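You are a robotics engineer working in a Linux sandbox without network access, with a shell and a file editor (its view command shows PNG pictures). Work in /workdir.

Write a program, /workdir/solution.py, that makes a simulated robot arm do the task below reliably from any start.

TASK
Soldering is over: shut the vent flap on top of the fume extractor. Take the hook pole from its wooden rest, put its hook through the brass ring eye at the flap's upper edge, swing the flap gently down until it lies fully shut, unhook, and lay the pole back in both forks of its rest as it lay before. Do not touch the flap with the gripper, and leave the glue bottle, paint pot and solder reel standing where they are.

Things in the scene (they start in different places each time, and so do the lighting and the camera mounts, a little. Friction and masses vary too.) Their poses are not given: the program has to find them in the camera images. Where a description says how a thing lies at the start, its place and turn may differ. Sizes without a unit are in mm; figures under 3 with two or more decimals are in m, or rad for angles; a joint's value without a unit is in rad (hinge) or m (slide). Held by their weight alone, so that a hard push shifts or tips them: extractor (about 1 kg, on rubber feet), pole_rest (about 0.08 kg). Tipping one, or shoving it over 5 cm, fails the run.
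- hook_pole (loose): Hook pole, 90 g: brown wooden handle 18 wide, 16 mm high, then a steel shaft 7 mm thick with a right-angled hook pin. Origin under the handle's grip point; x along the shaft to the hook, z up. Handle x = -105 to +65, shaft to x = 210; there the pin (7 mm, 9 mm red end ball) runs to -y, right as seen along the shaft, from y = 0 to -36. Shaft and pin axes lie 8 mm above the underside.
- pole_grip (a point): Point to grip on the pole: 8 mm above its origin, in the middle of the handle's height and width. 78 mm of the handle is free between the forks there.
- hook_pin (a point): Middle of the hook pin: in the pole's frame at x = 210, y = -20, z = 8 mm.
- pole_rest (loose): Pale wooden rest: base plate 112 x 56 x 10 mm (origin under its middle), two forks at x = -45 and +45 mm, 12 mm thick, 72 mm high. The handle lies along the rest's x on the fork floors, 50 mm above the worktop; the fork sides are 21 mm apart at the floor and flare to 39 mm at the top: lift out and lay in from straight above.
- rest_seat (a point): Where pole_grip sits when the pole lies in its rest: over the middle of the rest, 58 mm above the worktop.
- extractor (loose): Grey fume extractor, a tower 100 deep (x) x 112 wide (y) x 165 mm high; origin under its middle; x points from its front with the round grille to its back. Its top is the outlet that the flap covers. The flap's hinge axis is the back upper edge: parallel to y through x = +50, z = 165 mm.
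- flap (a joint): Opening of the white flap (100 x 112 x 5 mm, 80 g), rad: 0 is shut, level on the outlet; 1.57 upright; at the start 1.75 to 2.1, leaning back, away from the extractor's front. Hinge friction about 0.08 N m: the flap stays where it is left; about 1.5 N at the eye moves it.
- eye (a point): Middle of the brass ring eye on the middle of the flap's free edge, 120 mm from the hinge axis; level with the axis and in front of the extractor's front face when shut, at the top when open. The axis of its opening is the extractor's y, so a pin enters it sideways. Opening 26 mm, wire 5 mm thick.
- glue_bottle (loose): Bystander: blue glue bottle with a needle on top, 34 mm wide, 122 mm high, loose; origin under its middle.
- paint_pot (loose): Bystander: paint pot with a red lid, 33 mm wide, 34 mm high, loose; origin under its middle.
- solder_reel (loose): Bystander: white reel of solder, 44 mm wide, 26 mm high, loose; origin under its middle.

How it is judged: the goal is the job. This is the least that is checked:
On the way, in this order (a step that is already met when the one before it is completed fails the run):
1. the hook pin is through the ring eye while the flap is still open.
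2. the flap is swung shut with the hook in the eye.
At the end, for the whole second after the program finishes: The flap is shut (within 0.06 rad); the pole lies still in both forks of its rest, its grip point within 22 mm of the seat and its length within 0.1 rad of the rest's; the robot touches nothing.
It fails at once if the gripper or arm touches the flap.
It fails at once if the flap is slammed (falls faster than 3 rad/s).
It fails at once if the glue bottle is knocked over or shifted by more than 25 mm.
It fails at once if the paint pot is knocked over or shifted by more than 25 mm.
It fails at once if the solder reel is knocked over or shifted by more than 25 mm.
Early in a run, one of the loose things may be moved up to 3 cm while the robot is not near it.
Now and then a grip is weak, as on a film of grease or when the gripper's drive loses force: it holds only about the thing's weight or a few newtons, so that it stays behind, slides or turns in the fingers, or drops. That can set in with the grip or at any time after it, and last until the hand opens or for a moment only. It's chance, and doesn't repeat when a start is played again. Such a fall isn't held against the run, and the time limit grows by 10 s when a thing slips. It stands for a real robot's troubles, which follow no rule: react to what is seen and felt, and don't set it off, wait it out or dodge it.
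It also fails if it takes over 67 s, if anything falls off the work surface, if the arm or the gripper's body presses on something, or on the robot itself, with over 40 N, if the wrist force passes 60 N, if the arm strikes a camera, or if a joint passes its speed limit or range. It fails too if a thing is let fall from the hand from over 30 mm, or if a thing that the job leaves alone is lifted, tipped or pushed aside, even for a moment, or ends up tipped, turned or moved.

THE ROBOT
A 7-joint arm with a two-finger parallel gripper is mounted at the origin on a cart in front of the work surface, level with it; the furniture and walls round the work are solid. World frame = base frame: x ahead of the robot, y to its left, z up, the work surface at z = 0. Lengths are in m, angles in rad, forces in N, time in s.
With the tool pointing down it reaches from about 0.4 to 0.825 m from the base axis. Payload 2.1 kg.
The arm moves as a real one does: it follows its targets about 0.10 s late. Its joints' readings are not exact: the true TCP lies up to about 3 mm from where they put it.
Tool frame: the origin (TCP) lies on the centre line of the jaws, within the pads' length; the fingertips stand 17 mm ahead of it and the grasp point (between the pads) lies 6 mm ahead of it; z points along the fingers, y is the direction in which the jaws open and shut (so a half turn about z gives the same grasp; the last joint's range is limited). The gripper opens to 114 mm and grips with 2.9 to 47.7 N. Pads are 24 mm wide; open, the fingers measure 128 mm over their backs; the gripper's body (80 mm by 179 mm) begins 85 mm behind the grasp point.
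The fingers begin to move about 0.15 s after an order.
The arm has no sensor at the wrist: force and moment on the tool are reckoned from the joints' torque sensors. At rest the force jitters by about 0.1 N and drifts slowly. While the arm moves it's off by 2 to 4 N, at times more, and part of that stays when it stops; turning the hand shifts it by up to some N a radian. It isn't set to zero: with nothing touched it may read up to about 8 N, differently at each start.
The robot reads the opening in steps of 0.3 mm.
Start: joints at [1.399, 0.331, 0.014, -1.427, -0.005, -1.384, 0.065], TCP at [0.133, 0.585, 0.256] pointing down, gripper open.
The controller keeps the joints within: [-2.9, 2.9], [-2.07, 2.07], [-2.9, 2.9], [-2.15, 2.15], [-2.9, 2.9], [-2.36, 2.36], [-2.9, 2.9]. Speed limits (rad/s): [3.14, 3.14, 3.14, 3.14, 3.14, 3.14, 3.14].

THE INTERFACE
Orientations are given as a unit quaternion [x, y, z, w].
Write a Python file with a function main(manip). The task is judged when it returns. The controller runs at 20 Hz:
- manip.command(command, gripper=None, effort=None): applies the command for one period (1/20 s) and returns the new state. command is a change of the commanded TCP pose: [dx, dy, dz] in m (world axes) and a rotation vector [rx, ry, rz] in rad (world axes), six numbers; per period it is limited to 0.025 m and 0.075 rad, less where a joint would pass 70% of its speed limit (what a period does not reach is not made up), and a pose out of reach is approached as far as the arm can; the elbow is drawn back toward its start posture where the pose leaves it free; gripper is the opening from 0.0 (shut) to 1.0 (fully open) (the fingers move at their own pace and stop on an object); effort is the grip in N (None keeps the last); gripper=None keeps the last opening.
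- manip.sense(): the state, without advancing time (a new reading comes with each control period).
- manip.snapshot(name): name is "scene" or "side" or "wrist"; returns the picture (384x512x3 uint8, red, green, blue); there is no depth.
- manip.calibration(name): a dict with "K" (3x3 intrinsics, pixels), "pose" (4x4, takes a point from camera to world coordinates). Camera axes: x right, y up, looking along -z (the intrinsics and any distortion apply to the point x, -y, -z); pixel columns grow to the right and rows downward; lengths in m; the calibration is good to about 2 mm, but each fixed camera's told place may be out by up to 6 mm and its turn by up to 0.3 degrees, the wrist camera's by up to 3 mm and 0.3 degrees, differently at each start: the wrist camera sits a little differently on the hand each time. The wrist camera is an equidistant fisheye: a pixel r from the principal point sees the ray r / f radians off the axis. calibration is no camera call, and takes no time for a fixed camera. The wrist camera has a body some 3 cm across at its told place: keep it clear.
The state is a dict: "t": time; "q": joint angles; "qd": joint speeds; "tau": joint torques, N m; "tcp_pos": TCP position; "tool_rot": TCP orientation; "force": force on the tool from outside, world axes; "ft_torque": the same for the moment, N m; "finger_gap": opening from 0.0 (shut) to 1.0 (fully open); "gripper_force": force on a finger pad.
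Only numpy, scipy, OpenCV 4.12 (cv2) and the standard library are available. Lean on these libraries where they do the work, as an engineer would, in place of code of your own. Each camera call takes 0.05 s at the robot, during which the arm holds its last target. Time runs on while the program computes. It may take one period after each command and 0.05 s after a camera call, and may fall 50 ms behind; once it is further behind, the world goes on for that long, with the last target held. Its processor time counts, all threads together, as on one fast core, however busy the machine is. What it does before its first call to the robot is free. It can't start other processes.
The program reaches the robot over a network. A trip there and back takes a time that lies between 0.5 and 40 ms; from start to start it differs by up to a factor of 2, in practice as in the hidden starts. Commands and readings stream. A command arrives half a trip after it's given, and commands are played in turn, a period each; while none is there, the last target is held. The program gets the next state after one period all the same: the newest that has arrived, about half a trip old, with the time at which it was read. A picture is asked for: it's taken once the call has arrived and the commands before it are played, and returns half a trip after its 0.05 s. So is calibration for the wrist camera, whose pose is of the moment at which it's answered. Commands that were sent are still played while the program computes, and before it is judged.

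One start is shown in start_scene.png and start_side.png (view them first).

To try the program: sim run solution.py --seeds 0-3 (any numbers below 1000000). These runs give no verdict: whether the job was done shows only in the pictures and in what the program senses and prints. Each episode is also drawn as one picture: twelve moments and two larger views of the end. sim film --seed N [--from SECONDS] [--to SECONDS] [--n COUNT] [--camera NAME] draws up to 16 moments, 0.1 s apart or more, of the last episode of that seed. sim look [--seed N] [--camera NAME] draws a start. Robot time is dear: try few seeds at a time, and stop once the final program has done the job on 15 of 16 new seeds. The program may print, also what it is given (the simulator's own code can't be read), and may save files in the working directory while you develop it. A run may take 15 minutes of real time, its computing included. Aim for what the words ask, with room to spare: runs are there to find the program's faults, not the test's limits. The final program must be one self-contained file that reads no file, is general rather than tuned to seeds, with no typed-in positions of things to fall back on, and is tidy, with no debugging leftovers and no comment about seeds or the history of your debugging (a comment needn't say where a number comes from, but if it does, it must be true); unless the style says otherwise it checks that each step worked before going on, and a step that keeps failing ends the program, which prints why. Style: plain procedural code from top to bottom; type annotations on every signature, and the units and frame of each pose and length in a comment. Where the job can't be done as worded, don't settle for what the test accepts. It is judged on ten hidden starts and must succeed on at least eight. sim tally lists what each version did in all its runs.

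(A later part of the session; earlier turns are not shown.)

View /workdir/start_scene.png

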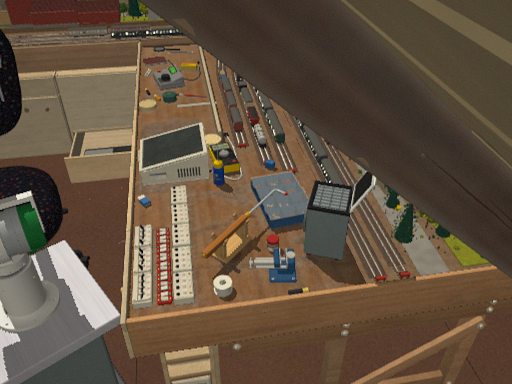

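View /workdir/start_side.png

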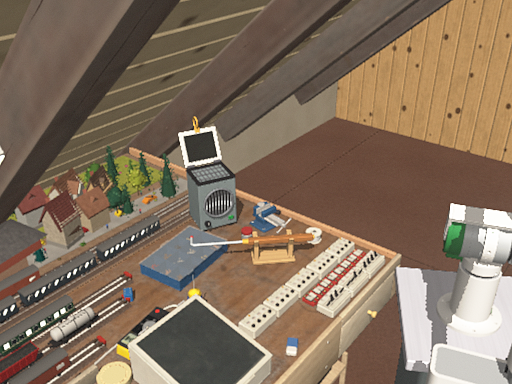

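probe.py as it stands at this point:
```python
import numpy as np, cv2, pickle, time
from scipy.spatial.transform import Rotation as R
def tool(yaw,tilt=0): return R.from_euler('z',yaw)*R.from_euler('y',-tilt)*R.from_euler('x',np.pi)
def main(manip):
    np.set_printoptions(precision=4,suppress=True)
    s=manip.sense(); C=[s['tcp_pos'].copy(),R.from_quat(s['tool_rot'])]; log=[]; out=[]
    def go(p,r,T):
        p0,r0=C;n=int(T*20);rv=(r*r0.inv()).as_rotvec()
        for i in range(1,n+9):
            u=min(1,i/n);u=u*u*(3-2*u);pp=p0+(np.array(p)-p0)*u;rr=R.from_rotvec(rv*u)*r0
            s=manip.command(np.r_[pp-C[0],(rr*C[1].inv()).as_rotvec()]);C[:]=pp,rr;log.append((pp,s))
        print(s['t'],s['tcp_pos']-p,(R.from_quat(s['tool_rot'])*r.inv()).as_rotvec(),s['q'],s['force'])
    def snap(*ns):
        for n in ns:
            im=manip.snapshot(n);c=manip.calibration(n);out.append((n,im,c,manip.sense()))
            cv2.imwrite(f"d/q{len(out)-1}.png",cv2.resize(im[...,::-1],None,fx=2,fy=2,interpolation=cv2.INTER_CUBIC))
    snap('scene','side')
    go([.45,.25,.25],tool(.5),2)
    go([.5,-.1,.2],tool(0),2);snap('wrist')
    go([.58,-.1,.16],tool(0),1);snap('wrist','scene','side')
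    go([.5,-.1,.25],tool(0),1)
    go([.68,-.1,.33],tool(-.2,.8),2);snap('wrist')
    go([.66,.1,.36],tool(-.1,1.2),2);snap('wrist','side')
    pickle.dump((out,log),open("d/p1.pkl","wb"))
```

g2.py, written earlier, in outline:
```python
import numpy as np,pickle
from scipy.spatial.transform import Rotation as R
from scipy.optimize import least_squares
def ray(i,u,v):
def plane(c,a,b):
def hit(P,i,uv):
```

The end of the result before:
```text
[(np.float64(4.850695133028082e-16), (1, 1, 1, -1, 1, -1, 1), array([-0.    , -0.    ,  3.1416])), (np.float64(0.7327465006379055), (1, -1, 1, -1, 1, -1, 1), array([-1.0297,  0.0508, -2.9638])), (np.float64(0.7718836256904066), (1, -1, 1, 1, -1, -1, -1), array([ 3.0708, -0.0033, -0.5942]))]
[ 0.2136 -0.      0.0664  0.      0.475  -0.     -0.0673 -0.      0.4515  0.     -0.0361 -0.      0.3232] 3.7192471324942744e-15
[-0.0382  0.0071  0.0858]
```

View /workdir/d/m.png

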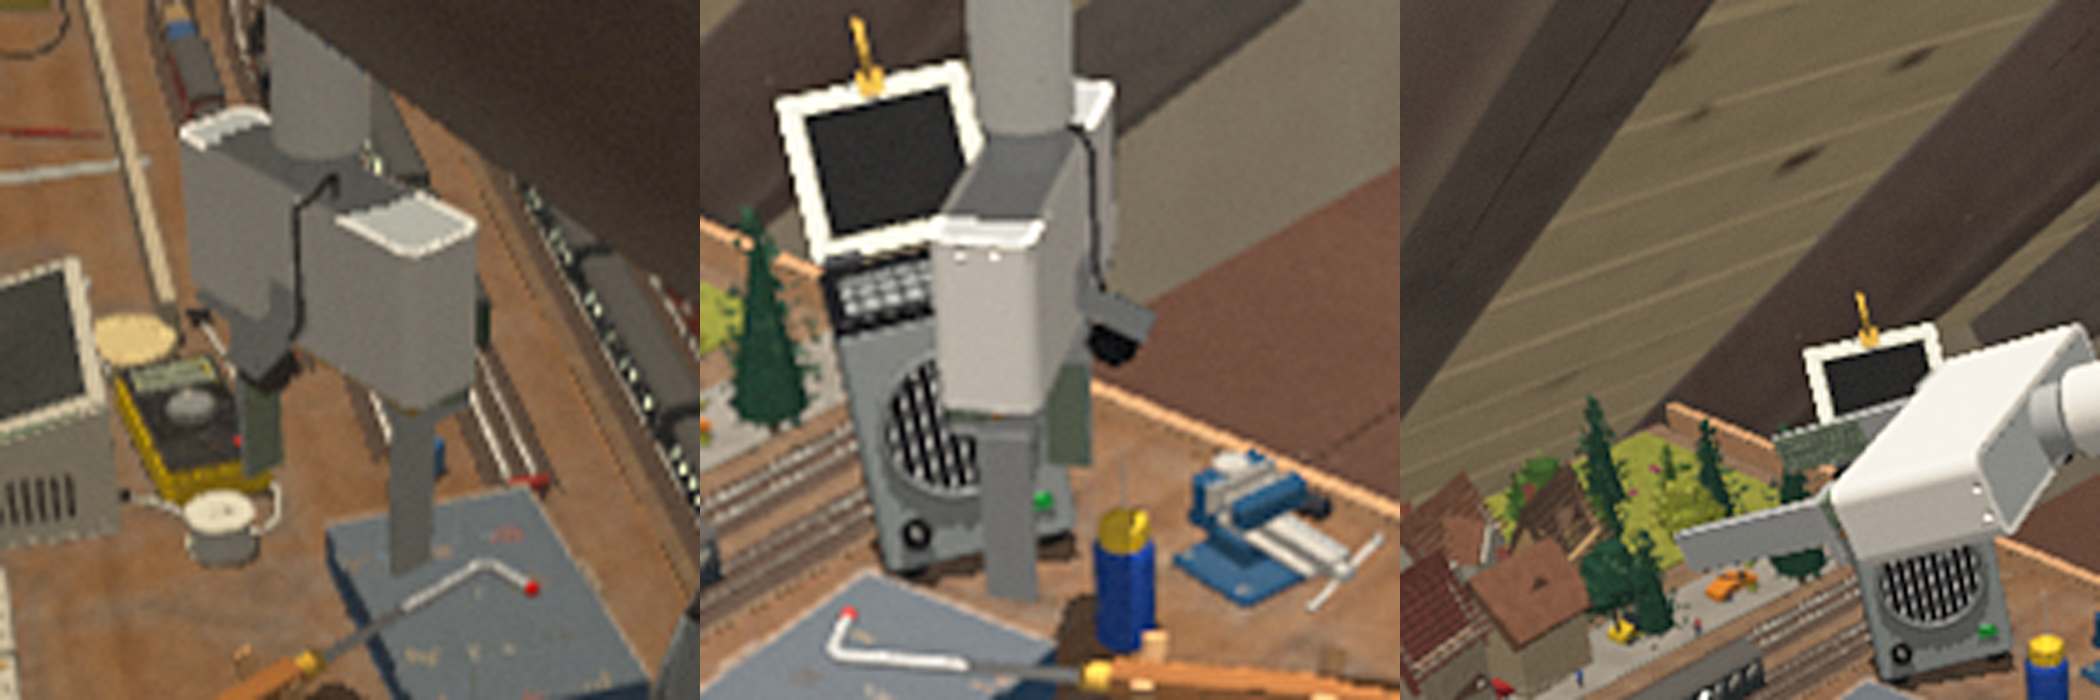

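```bash
cd /workdir; cat > k2.py <<'E'
import numpy as np
from scipy.optimize import fsolve
def fk(q):
    a=q[0];b=a-q[1];c=b-q[2]
    v=lambda t,x,z:np.array([x*np.cos(t)+z*np.sin(t),-x*np.sin(t)+z*np.cos(t)])
    return np.r_[np.array([0,.2136])+v(a,0,.475)+v(b,0,.4515)+v(c,0,.3232),np.pi-c]
for z in (.015,.064,.16,.2,.28):
  for r in (.42,.45,.48,.51,.54):
    print(z,r,[round(float(fsolve(lambda q:fk(q)-[r,z,t],[.3,-1.6,-1.2])[1]),2) for t in (0,.1,.2,.3,.4,.5,.6)])
E
python3 k2.py
```

```text
0.015 0.42 [-2.16, -2.23, -2.31, -2.39, -2.46, -2.53, -2.6]
0.015 0.45 [-2.09, -2.16, -2.24, -2.32, -2.39, -2.47, -2.54]
0.015 0.48 [-2.01, -2.09, -2.17, -2.25, -2.33, -2.4, -2.47]
0.015 0.51 [-1.94, -2.02, -2.1, -2.18, -2.26, -2.33, -2.4]
0.015 0.54 [-1.86, -1.94, -2.03, -2.11, -2.19, -2.26, -2.34]
0.064 0.42 [-2.12, -2.19, -2.27, -2.34, -2.42, -2.49, -2.56]
0.064 0.45 [-2.05, -2.12, -2.2, -2.28, -2.35, -2.43, -2.5]
0.064 0.48 [-1.98, -2.05, -2.13, -2.21, -2.29, -2.36, -2.44]
0.064 0.51 [-1.9, -1.98, -2.06, -2.14, -2.22, -2.3, -2.37]
0.064 0.54 [-1.82, -1.91, -1.99, -2.07, -2.15, -2.23, -2.31]
0.16 0.42 [-2.0, -2.08, -2.15, -2.22, -2.29, -2.37, -2.44]
0.16 0.45 [-1.94, -2.01, -2.09, -2.16, -2.24, -2.31, -2.39]
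0.16 0.48 [-1.87, -1.95, -2.02, -2.1, -2.18, -2.25, -2.33]
0.16 0.51 [-1.8, -1.88, -1.96, -2.04, -2.12, -2.19, -2.27]
0.16 0.54 [-1.72, -1.81, -1.89, -1.97, -2.05, -2.13, -2.21]
0.2 0.42 [-1.95, -2.01, -2.09, -2.16, -2.23, -2.3, -2.38]
0.2 0.45 [-1.88, -1.95, -2.03, -2.1, -2.18, -2.25, -2.33]
0.2 0.48 [-1.81, -1.89, -1.96, -2.04, -2.12, -2.2, -2.27]
0.2 0.51 [-1.74, -1.82, -1.9, -1.98, -2.06, -2.14, -2.22]
0.2 0.54 [-1.67, -1.75, -1.83, -1.92, -2.0, -2.08, -2.16]
0.28 0.42 [-1.81, -1.88, -1.94, -2.01, -2.08, -2.16, -2.23]
0.28 0.45 [-1.75, -1.82, -1.89, -1.96, -2.03, -2.11, -2.18]
0.28 0.48 [-1.68, -1.75, -1.83, -1.91, -1.98, -2.06, -2.14]
0.28 0.51 [-1.61, -1.69, -1.77, -1.85, -1.93, -2.01, -2.09]
0.28 0.54 [-1.54, -1.62, -1.7, -1.78, -1.87, -1.95, -2.03]
```

```bash
cd /workdir; cat > probe.py <<'E'
import pickle, time
def main(manip):
    out={n:(manip.snapshot(n),manip.calibration(n),manip.sense()) for n in ("scene","side","wrist")}
    pickle.dump(out,open(f"d/s_{int(out['side'][0].sum())}.pkl","wb"))
E
sim run probe.py --seeds 1-10 | grep -c ran; ls d; cat > v.py <<'E'
import pickle,glob,cv2,numpy as np
from scipy.spatial.transform import Rotation as R
np.set_printoptions(precision=4,suppress=True,linewidth=150)
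rows=[]
for f in sorted(glob.glob('d/s_*')):
    D=pickle.load(open(f,'rb'));im,c,s=D['wrist'];Rt=R.from_quat(s['tool_rot']).as_matrix();P=c['pose'];print(Rt.T@(P[:3,3]-s['tcp_pos']),R.from_matrix(Rt.T@P[:3,:3]).as_rotvec(),c['K'][0,0],c['K'][:2,2],s['tcp_pos'],D['side'][1]['pose'][:3,3])
    a=D['scene'][0][150:300,180:400];b=D['side'][0][160:310,140:360]
    def ch(a):
        l=np.log(a+8.);return cv2.cvtColor(np.clip((l[...,0]-l[...,2])*170,0,255).astype('u1'),cv2.COLOR_GRAY2RGB)
    rows.append(np.hstack([a,ch(a),b,ch(b),im[180:330,60:440]]))
cv2.imwrite('d/m.png',cv2.resize(np.vstack(rows[:7])[...,::-1],None,fx=1.5,fy=1.5))
E
python3 v.py
```

View /workdir/d/m.png

```text
10
m.png
m2.png
p0.pkl
p1.pkl
p_scene.png
p_side.png
p_wrist.png
q0.png
q1.png
q2.png
q3.png
q4.png
q5.png
q6.png
q7.png
q8.png
s_55016375.pkl
s_56625763.pkl
s_57589933.pkl
s_60319748.pkl
s_61229631.pkl
s_61239286.pkl
s_61709468.pkl
s_64455957.pkl
s_67169049.pkl
s_68212586.pkl
[ 0.0645  0.0081 -0.1623] [2.1034 2.1044 0.2347] 301.81596154469423 [254.3938 191.1896] [0.1304 0.587  0.2528] [0.3483 0.9565 0.841 ]
[ 0.0645  0.0081 -0.1623] [2.1033 2.1044 0.2347] 301.81596154469423 [254.3938 191.1896] [0.1304 0.587  0.2528] [0.3216 0.9427 0.8262]
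[ 0.0645  0.0081 -0.1623] [2.1033 2.1044 0.2347] 301.81596154469423 [254.3938 191.1896] [0.1304 0.587  0.2528] [0.3386 0.9419 0.8388]
[ 0.0645  0.0081 -0.1623] [2.1033 2.1044 0.2347] 301.81596154469423 [254.3938 191.1896] [0.1304 0.587  0.2528] [0.3194 0.9592 0.8469]
[ 0.0645  0.0081 -0.1623] [2.1033 2.1044 0.2347] 301.81596154469423 [254.3938 191.1896] [0.1304 0.587  0.2528] [0.3264 0.9679 0.8557]
[ 0.0645  0.0081 -0.1623] [2.1033 2.1044 0.2347] 301.81596154469423 [254.3938 191.1896] [0.1304 0.587  0.2528] [0.3226 0.9566 0.8561]
[ 0.0645  0.0081 -0.1623] [2.1033 2.1044 0.2347] 301.81596154469423 [254.3938 191.1896] [0.1304 0.587  0.2528] [0.3483 0.9698 0.8489]
[ 0.0645  0.0081 -0.1623] [2.1033 2.1044 0.2347] 301.81596154469423 [254.3938 191.1896] [0.1304 0.587  0.2528] [0.3374 0.9667 0.8551]
[ 0.0645  0.0081 -0.1623] [2.1033 2.1044 0.2347] 301.81596154469423 [254.3938 191.1896] [0.1304 0.587  0.2528] [0.3424 0.9616 0.8502]
[ 0.0645  0.0081 -0.1623] [2.1033 2.1044 0.2347] 301.81596154469423 [254.3938 191.1896] [0.1304 0.587  0.2528] [0.3344 0.9819 0.8318]
```

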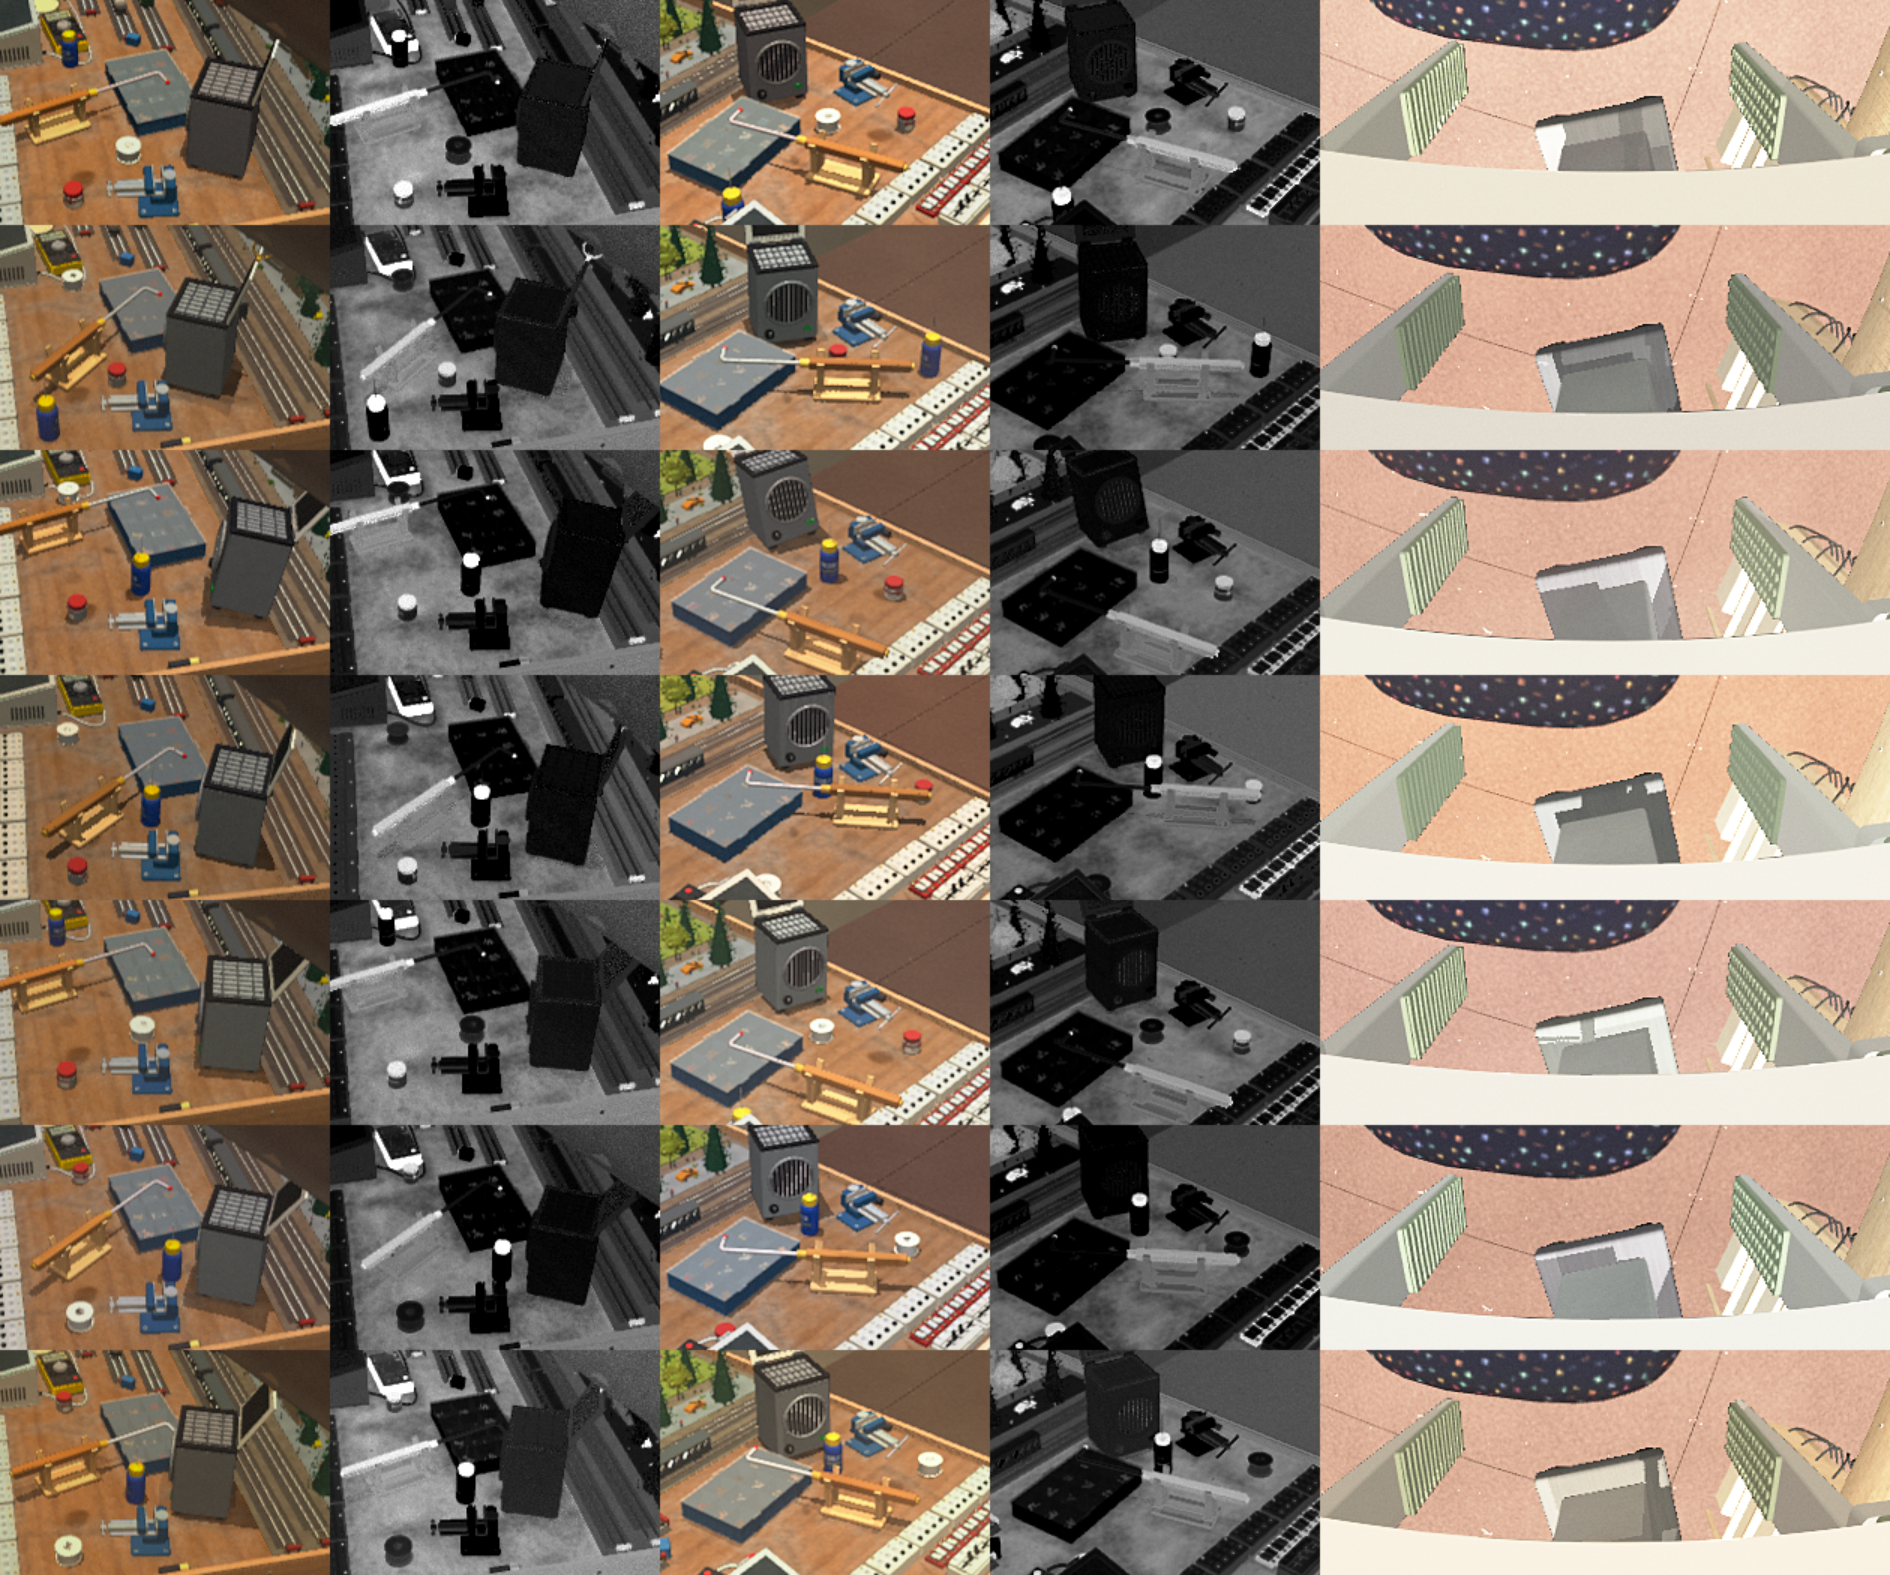

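```bash
cd /workdir; cat > g3.py <<'E'
from g2 import *
def proj(i,P):
    n,_,c,_=out[i];K=c['K'];q=(np.atleast_2d(P)-c['pose'][:3,3])@c['pose'][:3,:3]*[1,-1,-1]
    r=np.hypot(q[:,0],q[:,1]);k=np.arctan2(r,q[:,2])/r if n=='wrist' else 1/q[:,2]
    return q[:,:2]*k[:,None]*K[0,0]+K[:2,2]
px=np.array([(360,86),(607,278),(50,447),(280,660),(428,512),(366,130),(563,286),(432,462),(250,305),(82,458),(292,650),(394,520),(208,352),(542,80),(435,505),(211,303)])/4-.375+[352,120]
def pts(p):
    f=lambda a,y,h=0:[.05-a*np.cos(p[4])+h*np.sin(p[4]),y,.165+a*np.sin(p[4])+h*np.cos(p[4])]
    P=np.array([f(.1,.056),f(.1,-.056),[-.05,.056,.1625],[-.05,-.056,.1625],[.05,-.056,.1625],f(p[5],p[7],-.003),f(p[5],-p[7],-.003),f(p[6],-p[7],-.003),f(p[6],p[7],-.003),[p[8],p[10],.1625],[p[8],-p[10],.1625],[p[9],-p[10],.1625],[p[9],p[10],.1625],f(.138,0),f(p[11],-.056),f(p[11],.056)])
    return R.from_euler('z',p[3]).apply(P)+p[:3]
f=least_squares(lambda p:(proj(6,pts(p))-px).ravel(),[.68,-.3,0,-.7,1.9,.09,.01,.045,-.04,.04,.045,0]);print(f.x,f.fun)
def rect(i,o,a,b,h=.08):
    g=np.linspace(-h,h,641);U,V=np.meshgrid(g,g);uv=proj(i,o+U.reshape(-1,1)*a-V.reshape(-1,1)*b).astype('f4').reshape(641,641,2)
    im=cv2.remap(out[i][1][...,::-1].copy(),uv,None,cv2.INTER_CUBIC);im[::40,::2]=(0,255,0);im[::2,::40]=(0,255,0);im[320]=255;im[:,320]=255;return im
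import cv2
def pl(i,u,v,z):
    o,d=ray(i,u,v);return o+d*(z-o[2])/d[2]
ball=pl(2,560,8,.058);butt=pl(2,511,588,.058);d=ball-butt;yaw=np.arctan2(d[1],d[0])+np.arcsin(.036/np.linalg.norm(d));print(np.linalg.norm(d),yaw,ball,pl(3,569,139,.058))
a=np.array([np.cos(yaw),np.sin(yaw),0]);b=np.array([-a[1],a[0],0]);o=ball-.21*a+.036*b
E=R.from_euler('z',f.x[3]).as_matrix();th=f.x[4];fd=E@[-np.cos(th),0,np.sin(th)]
cv2.imwrite('d/m.png',np.vstack([np.hstack([rect(2,o-.05*a,a,b),rect(3,o+.14*a,a,b),rect(2,o-[0,0,.048],a,b)]),np.hstack([rect(6,f.x[:3]+[0,0,.1625],E[:,0],E[:,1]),rect(6,f.x[:3]+E@[.047,0,.165]+.07*fd,fd,E[:,1]),rect(3,f.x[:3]+E@[-.05,0,.09],-E[:,1],E[:,2])])]))
E
python3 g3.py
```

View /workdir/d/m.png

```text
[ 0.7109 -0.3438 -0.0189 -1.0841  2.2312  0.0863  0.0072  0.0458 -0.0422  0.0285  0.0481 -0.0033] [ 3.6018 -1.6729 -1.3577  0.8208  2.0819  2.3881  3.05    6.2853 -1.0297 -4.7563  2.0215 -0.8753 -0.7098  1.797  -2.5436 -0.6374 -1.1248 -2.4915
  1.7028  0.0767 -0.8226  0.7471 -2.2436 -0.858  -2.3086 -2.8292  2.117   3.6126 -3.3702 -2.101  -0.3639 -1.2463]
0.3248452865582387 0.032913916632144394 [ 0.699 -0.137  0.058] [ 0.698  -0.1371  0.058 ]
```

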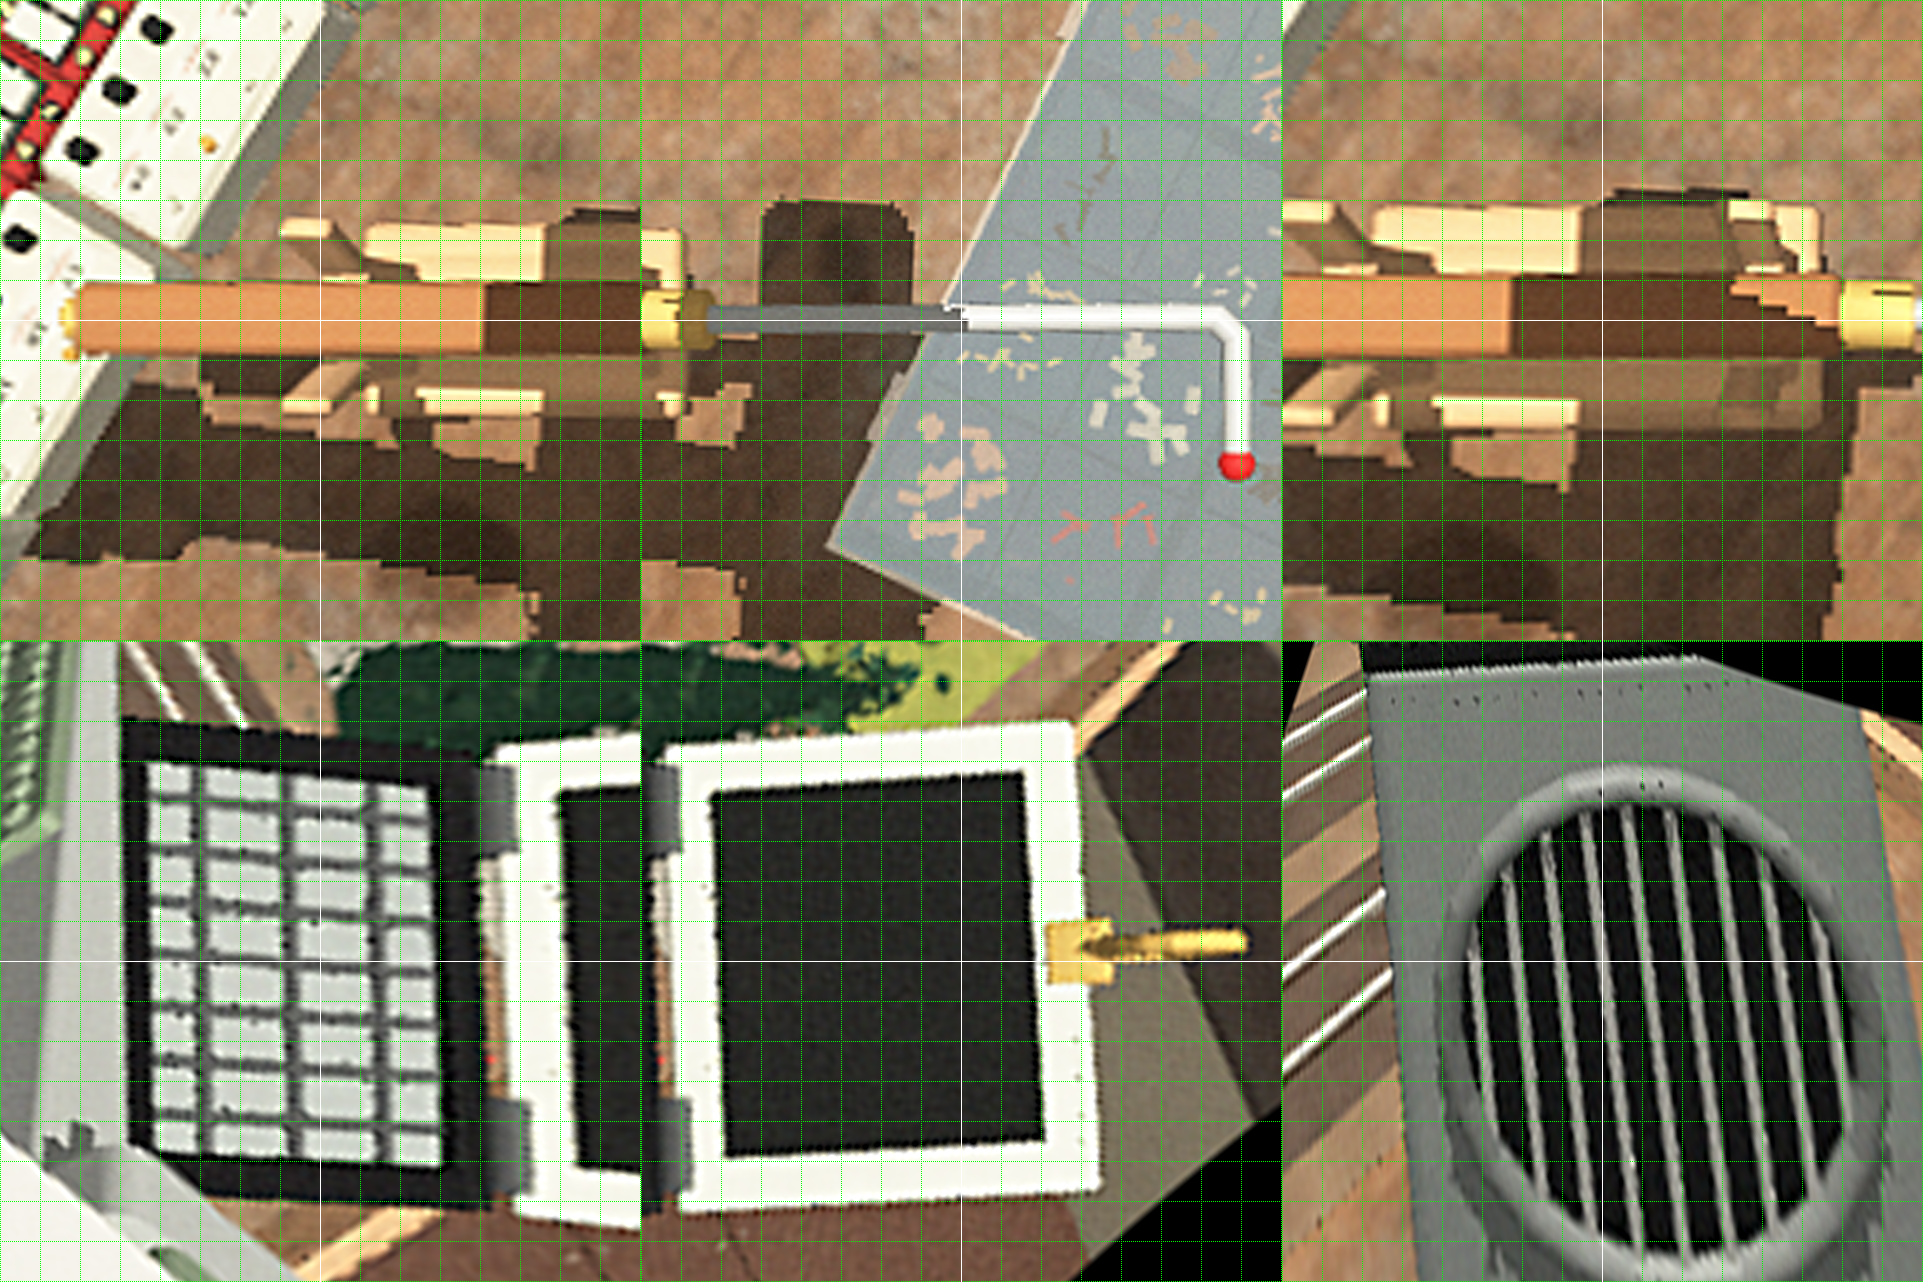

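```bash
cd /workdir; cat > probe.py <<'E'
import numpy as np, cv2, pickle, time
from scipy.spatial.transform import Rotation as R
def tool(yaw,tilt=0): return R.from_euler('z',yaw)*R.from_euler('y',-tilt)*R.from_euler('x',np.pi)
def main(manip):
    np.set_printoptions(precision=4,suppress=True,linewidth=200)
    s=manip.sense(); C=[s['tcp_pos'].copy(),R.from_quat(s['tool_rot'])]; log=[]; out=[]
    def go(p,r,T,g=None,e=None):
        p0,r0=C;n=int(T*20);rv=(r*r0.inv()).as_rotvec()
        for i in range(1,n+9):
            u=min(1,i/n);u=u*u*(3-2*u);pp=p0+(np.array(p)-p0)*u;rr=R.from_rotvec(rv*u)*r0
            s=manip.command(np.r_[pp-C[0],(rr*C[1].inv()).as_rotvec()],g,e);C[:]=pp,rr;log.append((pp,s))
        print(s['t'],s['tcp_pos']-p,(R.from_quat(s['tool_rot'])*r.inv()).as_rotvec(),s['force'],s['ft_torque'],s['finger_gap']*114,s['gripper_force'])
        return s
    def snap(*ns):
        for n in ns:
            im=manip.snapshot(n);c=manip.calibration(n);out.append((n,im,c,manip.sense()))
            cv2.imwrite(f"d/q{len(out)-1}.png",cv2.resize(im[...,::-1],None,fx=2,fy=2,interpolation=cv2.INTER_CUBIC))
    s=go([.45,.25,.25],tool(.5),2);C[:]=s['tcp_pos'].copy(),R.from_quat(s['tool_rot'])
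    go([.6,-.19,.26],tool(-.9,.6),2.5);snap('wrist','scene','side')
    go([.56,-.27,.26],tool(-.4,.6),1.2);snap('wrist')
    go([.68,-.16,.25],tool(-1.5,.6),2);snap('wrist')
    go([.488,-.108,.16],tool(.033),2,.45);snap('wrist')
    go([.488,-.108,.064],tool(.033),1);snap('wrist')
    go([.488,-.108,.064],tool(.033),.8,0,47);snap('wrist')
    print([(round(s['finger_gap']*114,1),round(s['gripper_force'],1)) for _,s in log[-24:]])
    go([.488,-.108,.2],tool(.033),1.2);snap('wrist','scene','side')
    go([.61,-.13,.22],tool(-.9,.3),2);snap('wrist','scene','side')
    pickle.dump((out,log),open("d/p2.pkl","wb"))
E
sim run probe.py --seeds 0;python3 -c "
import cv2,numpy as np
I=[cv2.imread(f'd/q{i}.png') for i in (0,3,4,6,8,11,12,13)]
cv2.imwrite('d/m.png',np.vstack([np.hstack(I[i:i+2]) for i in (0,2)]));cv2.imwrite('d/m2.png',np.vstack([np.hstack(I[i:i+2]) for i in (4,6)]))"
```

View /workdir/d/m.png

View /workdir/d/m2.png

```text
seed 0: ran (20.48 s)
  peaks (forces smoothed over 0.04 s; joint_speed as a share of its limit): {'wrist_N': 1.67, 'joint_speed': 0.5}
  printed:
    2.4 [ 0.0026 -0.001   0.002 ] [-0.0051 -0.0029  0.0002] [ 5.5616 -1.7322 -5.3036] [-0.5595 -1.0109 -0.2406] 114.00200810287123 0.0
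    5.3 [ 0.0004 -0.0006  0.0002] [-0.0012 -0.0006 -0.0007] [  3.5642 -13.0069   1.5841] [-1.6147 -0.4463 -1.1454] 114.00200810287123 0.0
    7.0833 [-0.      0.0009  0.0003] [-0.0004  0.0001  0.0041] [ 5.336  -9.1788  0.6835] [-1.1206 -0.4948 -1.0761] 114.00200810287123 0.0
    9.55 [ 0.     -0.0005  0.001 ] [-0.0003 -0.0026 -0.0006] [  0.6372 -15.0824   2.1773] [-1.9454 -0.1709 -0.7393] 114.00200810287123 0.0
    12.0167 [ 0.001  -0.0012  0.0015] [-0.0004 -0.0055  0.0015] [ 9.4318 -7.7977 -4.3469] [-1.547  -1.5539 -0.5399] 51.40140919499736 0.0
    13.4833 [-0.0005 -0.0008  0.0009] [ 0.0003 -0.0013 -0.0007] [ 7.2561 -5.9632 -2.1463] [-1.1503 -1.2232 -0.4104] 51.40140919499736 0.0
    14.75 [-0.0008 -0.0004  0.0005] [ 0.0008 -0.0001 -0.0015] [ 8.1516 -5.4717 -2.681 ] [-1.0518 -1.3837 -0.4599] 17.8038400563678 46.99487328529358
    [(51.4, 0.0), (51.4, 0.0), (51.4, 0.0), (49.1, 0.0), (43.9, 0.0), (37.6, 0.0), (31.0, 0.0), (24.4, 0.0), (17.8, 24.3), (17.8, 47.0), (17.8, 47.0), (17.8, 47.0), (17.8, 47.0), (17.8, 47.0), (17.8, 47.0), (17.8, 47.0), (17.8, 47.0), (17.8, 47.0), (17.8, 47.0), (17.8, 47.0), (17.8, 47.0), (17.8, 47.0), (17.8, 47.0), (17.8, 47.0)]
    16.4167 [-0.0007 -0.001   0.0006] [ 0.0005 -0.0006 -0.0012] [ 7.7453 -5.8377 -5.7806] [-1.1975 -1.2522 -0.426 ] 17.8038400563678 46.994574666023254
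    19.0 [-0.0006 -0.0007  0.0013] [-0.0009 -0.0013 -0.0012] [  5.2311 -13.782   -2.7025] [-1.9599 -0.5863 -0.9175] 17.8038400563678 46.99423670768738
seed 0 drawn, picture: /workdir/pics/film_13_0.png
1 run
```

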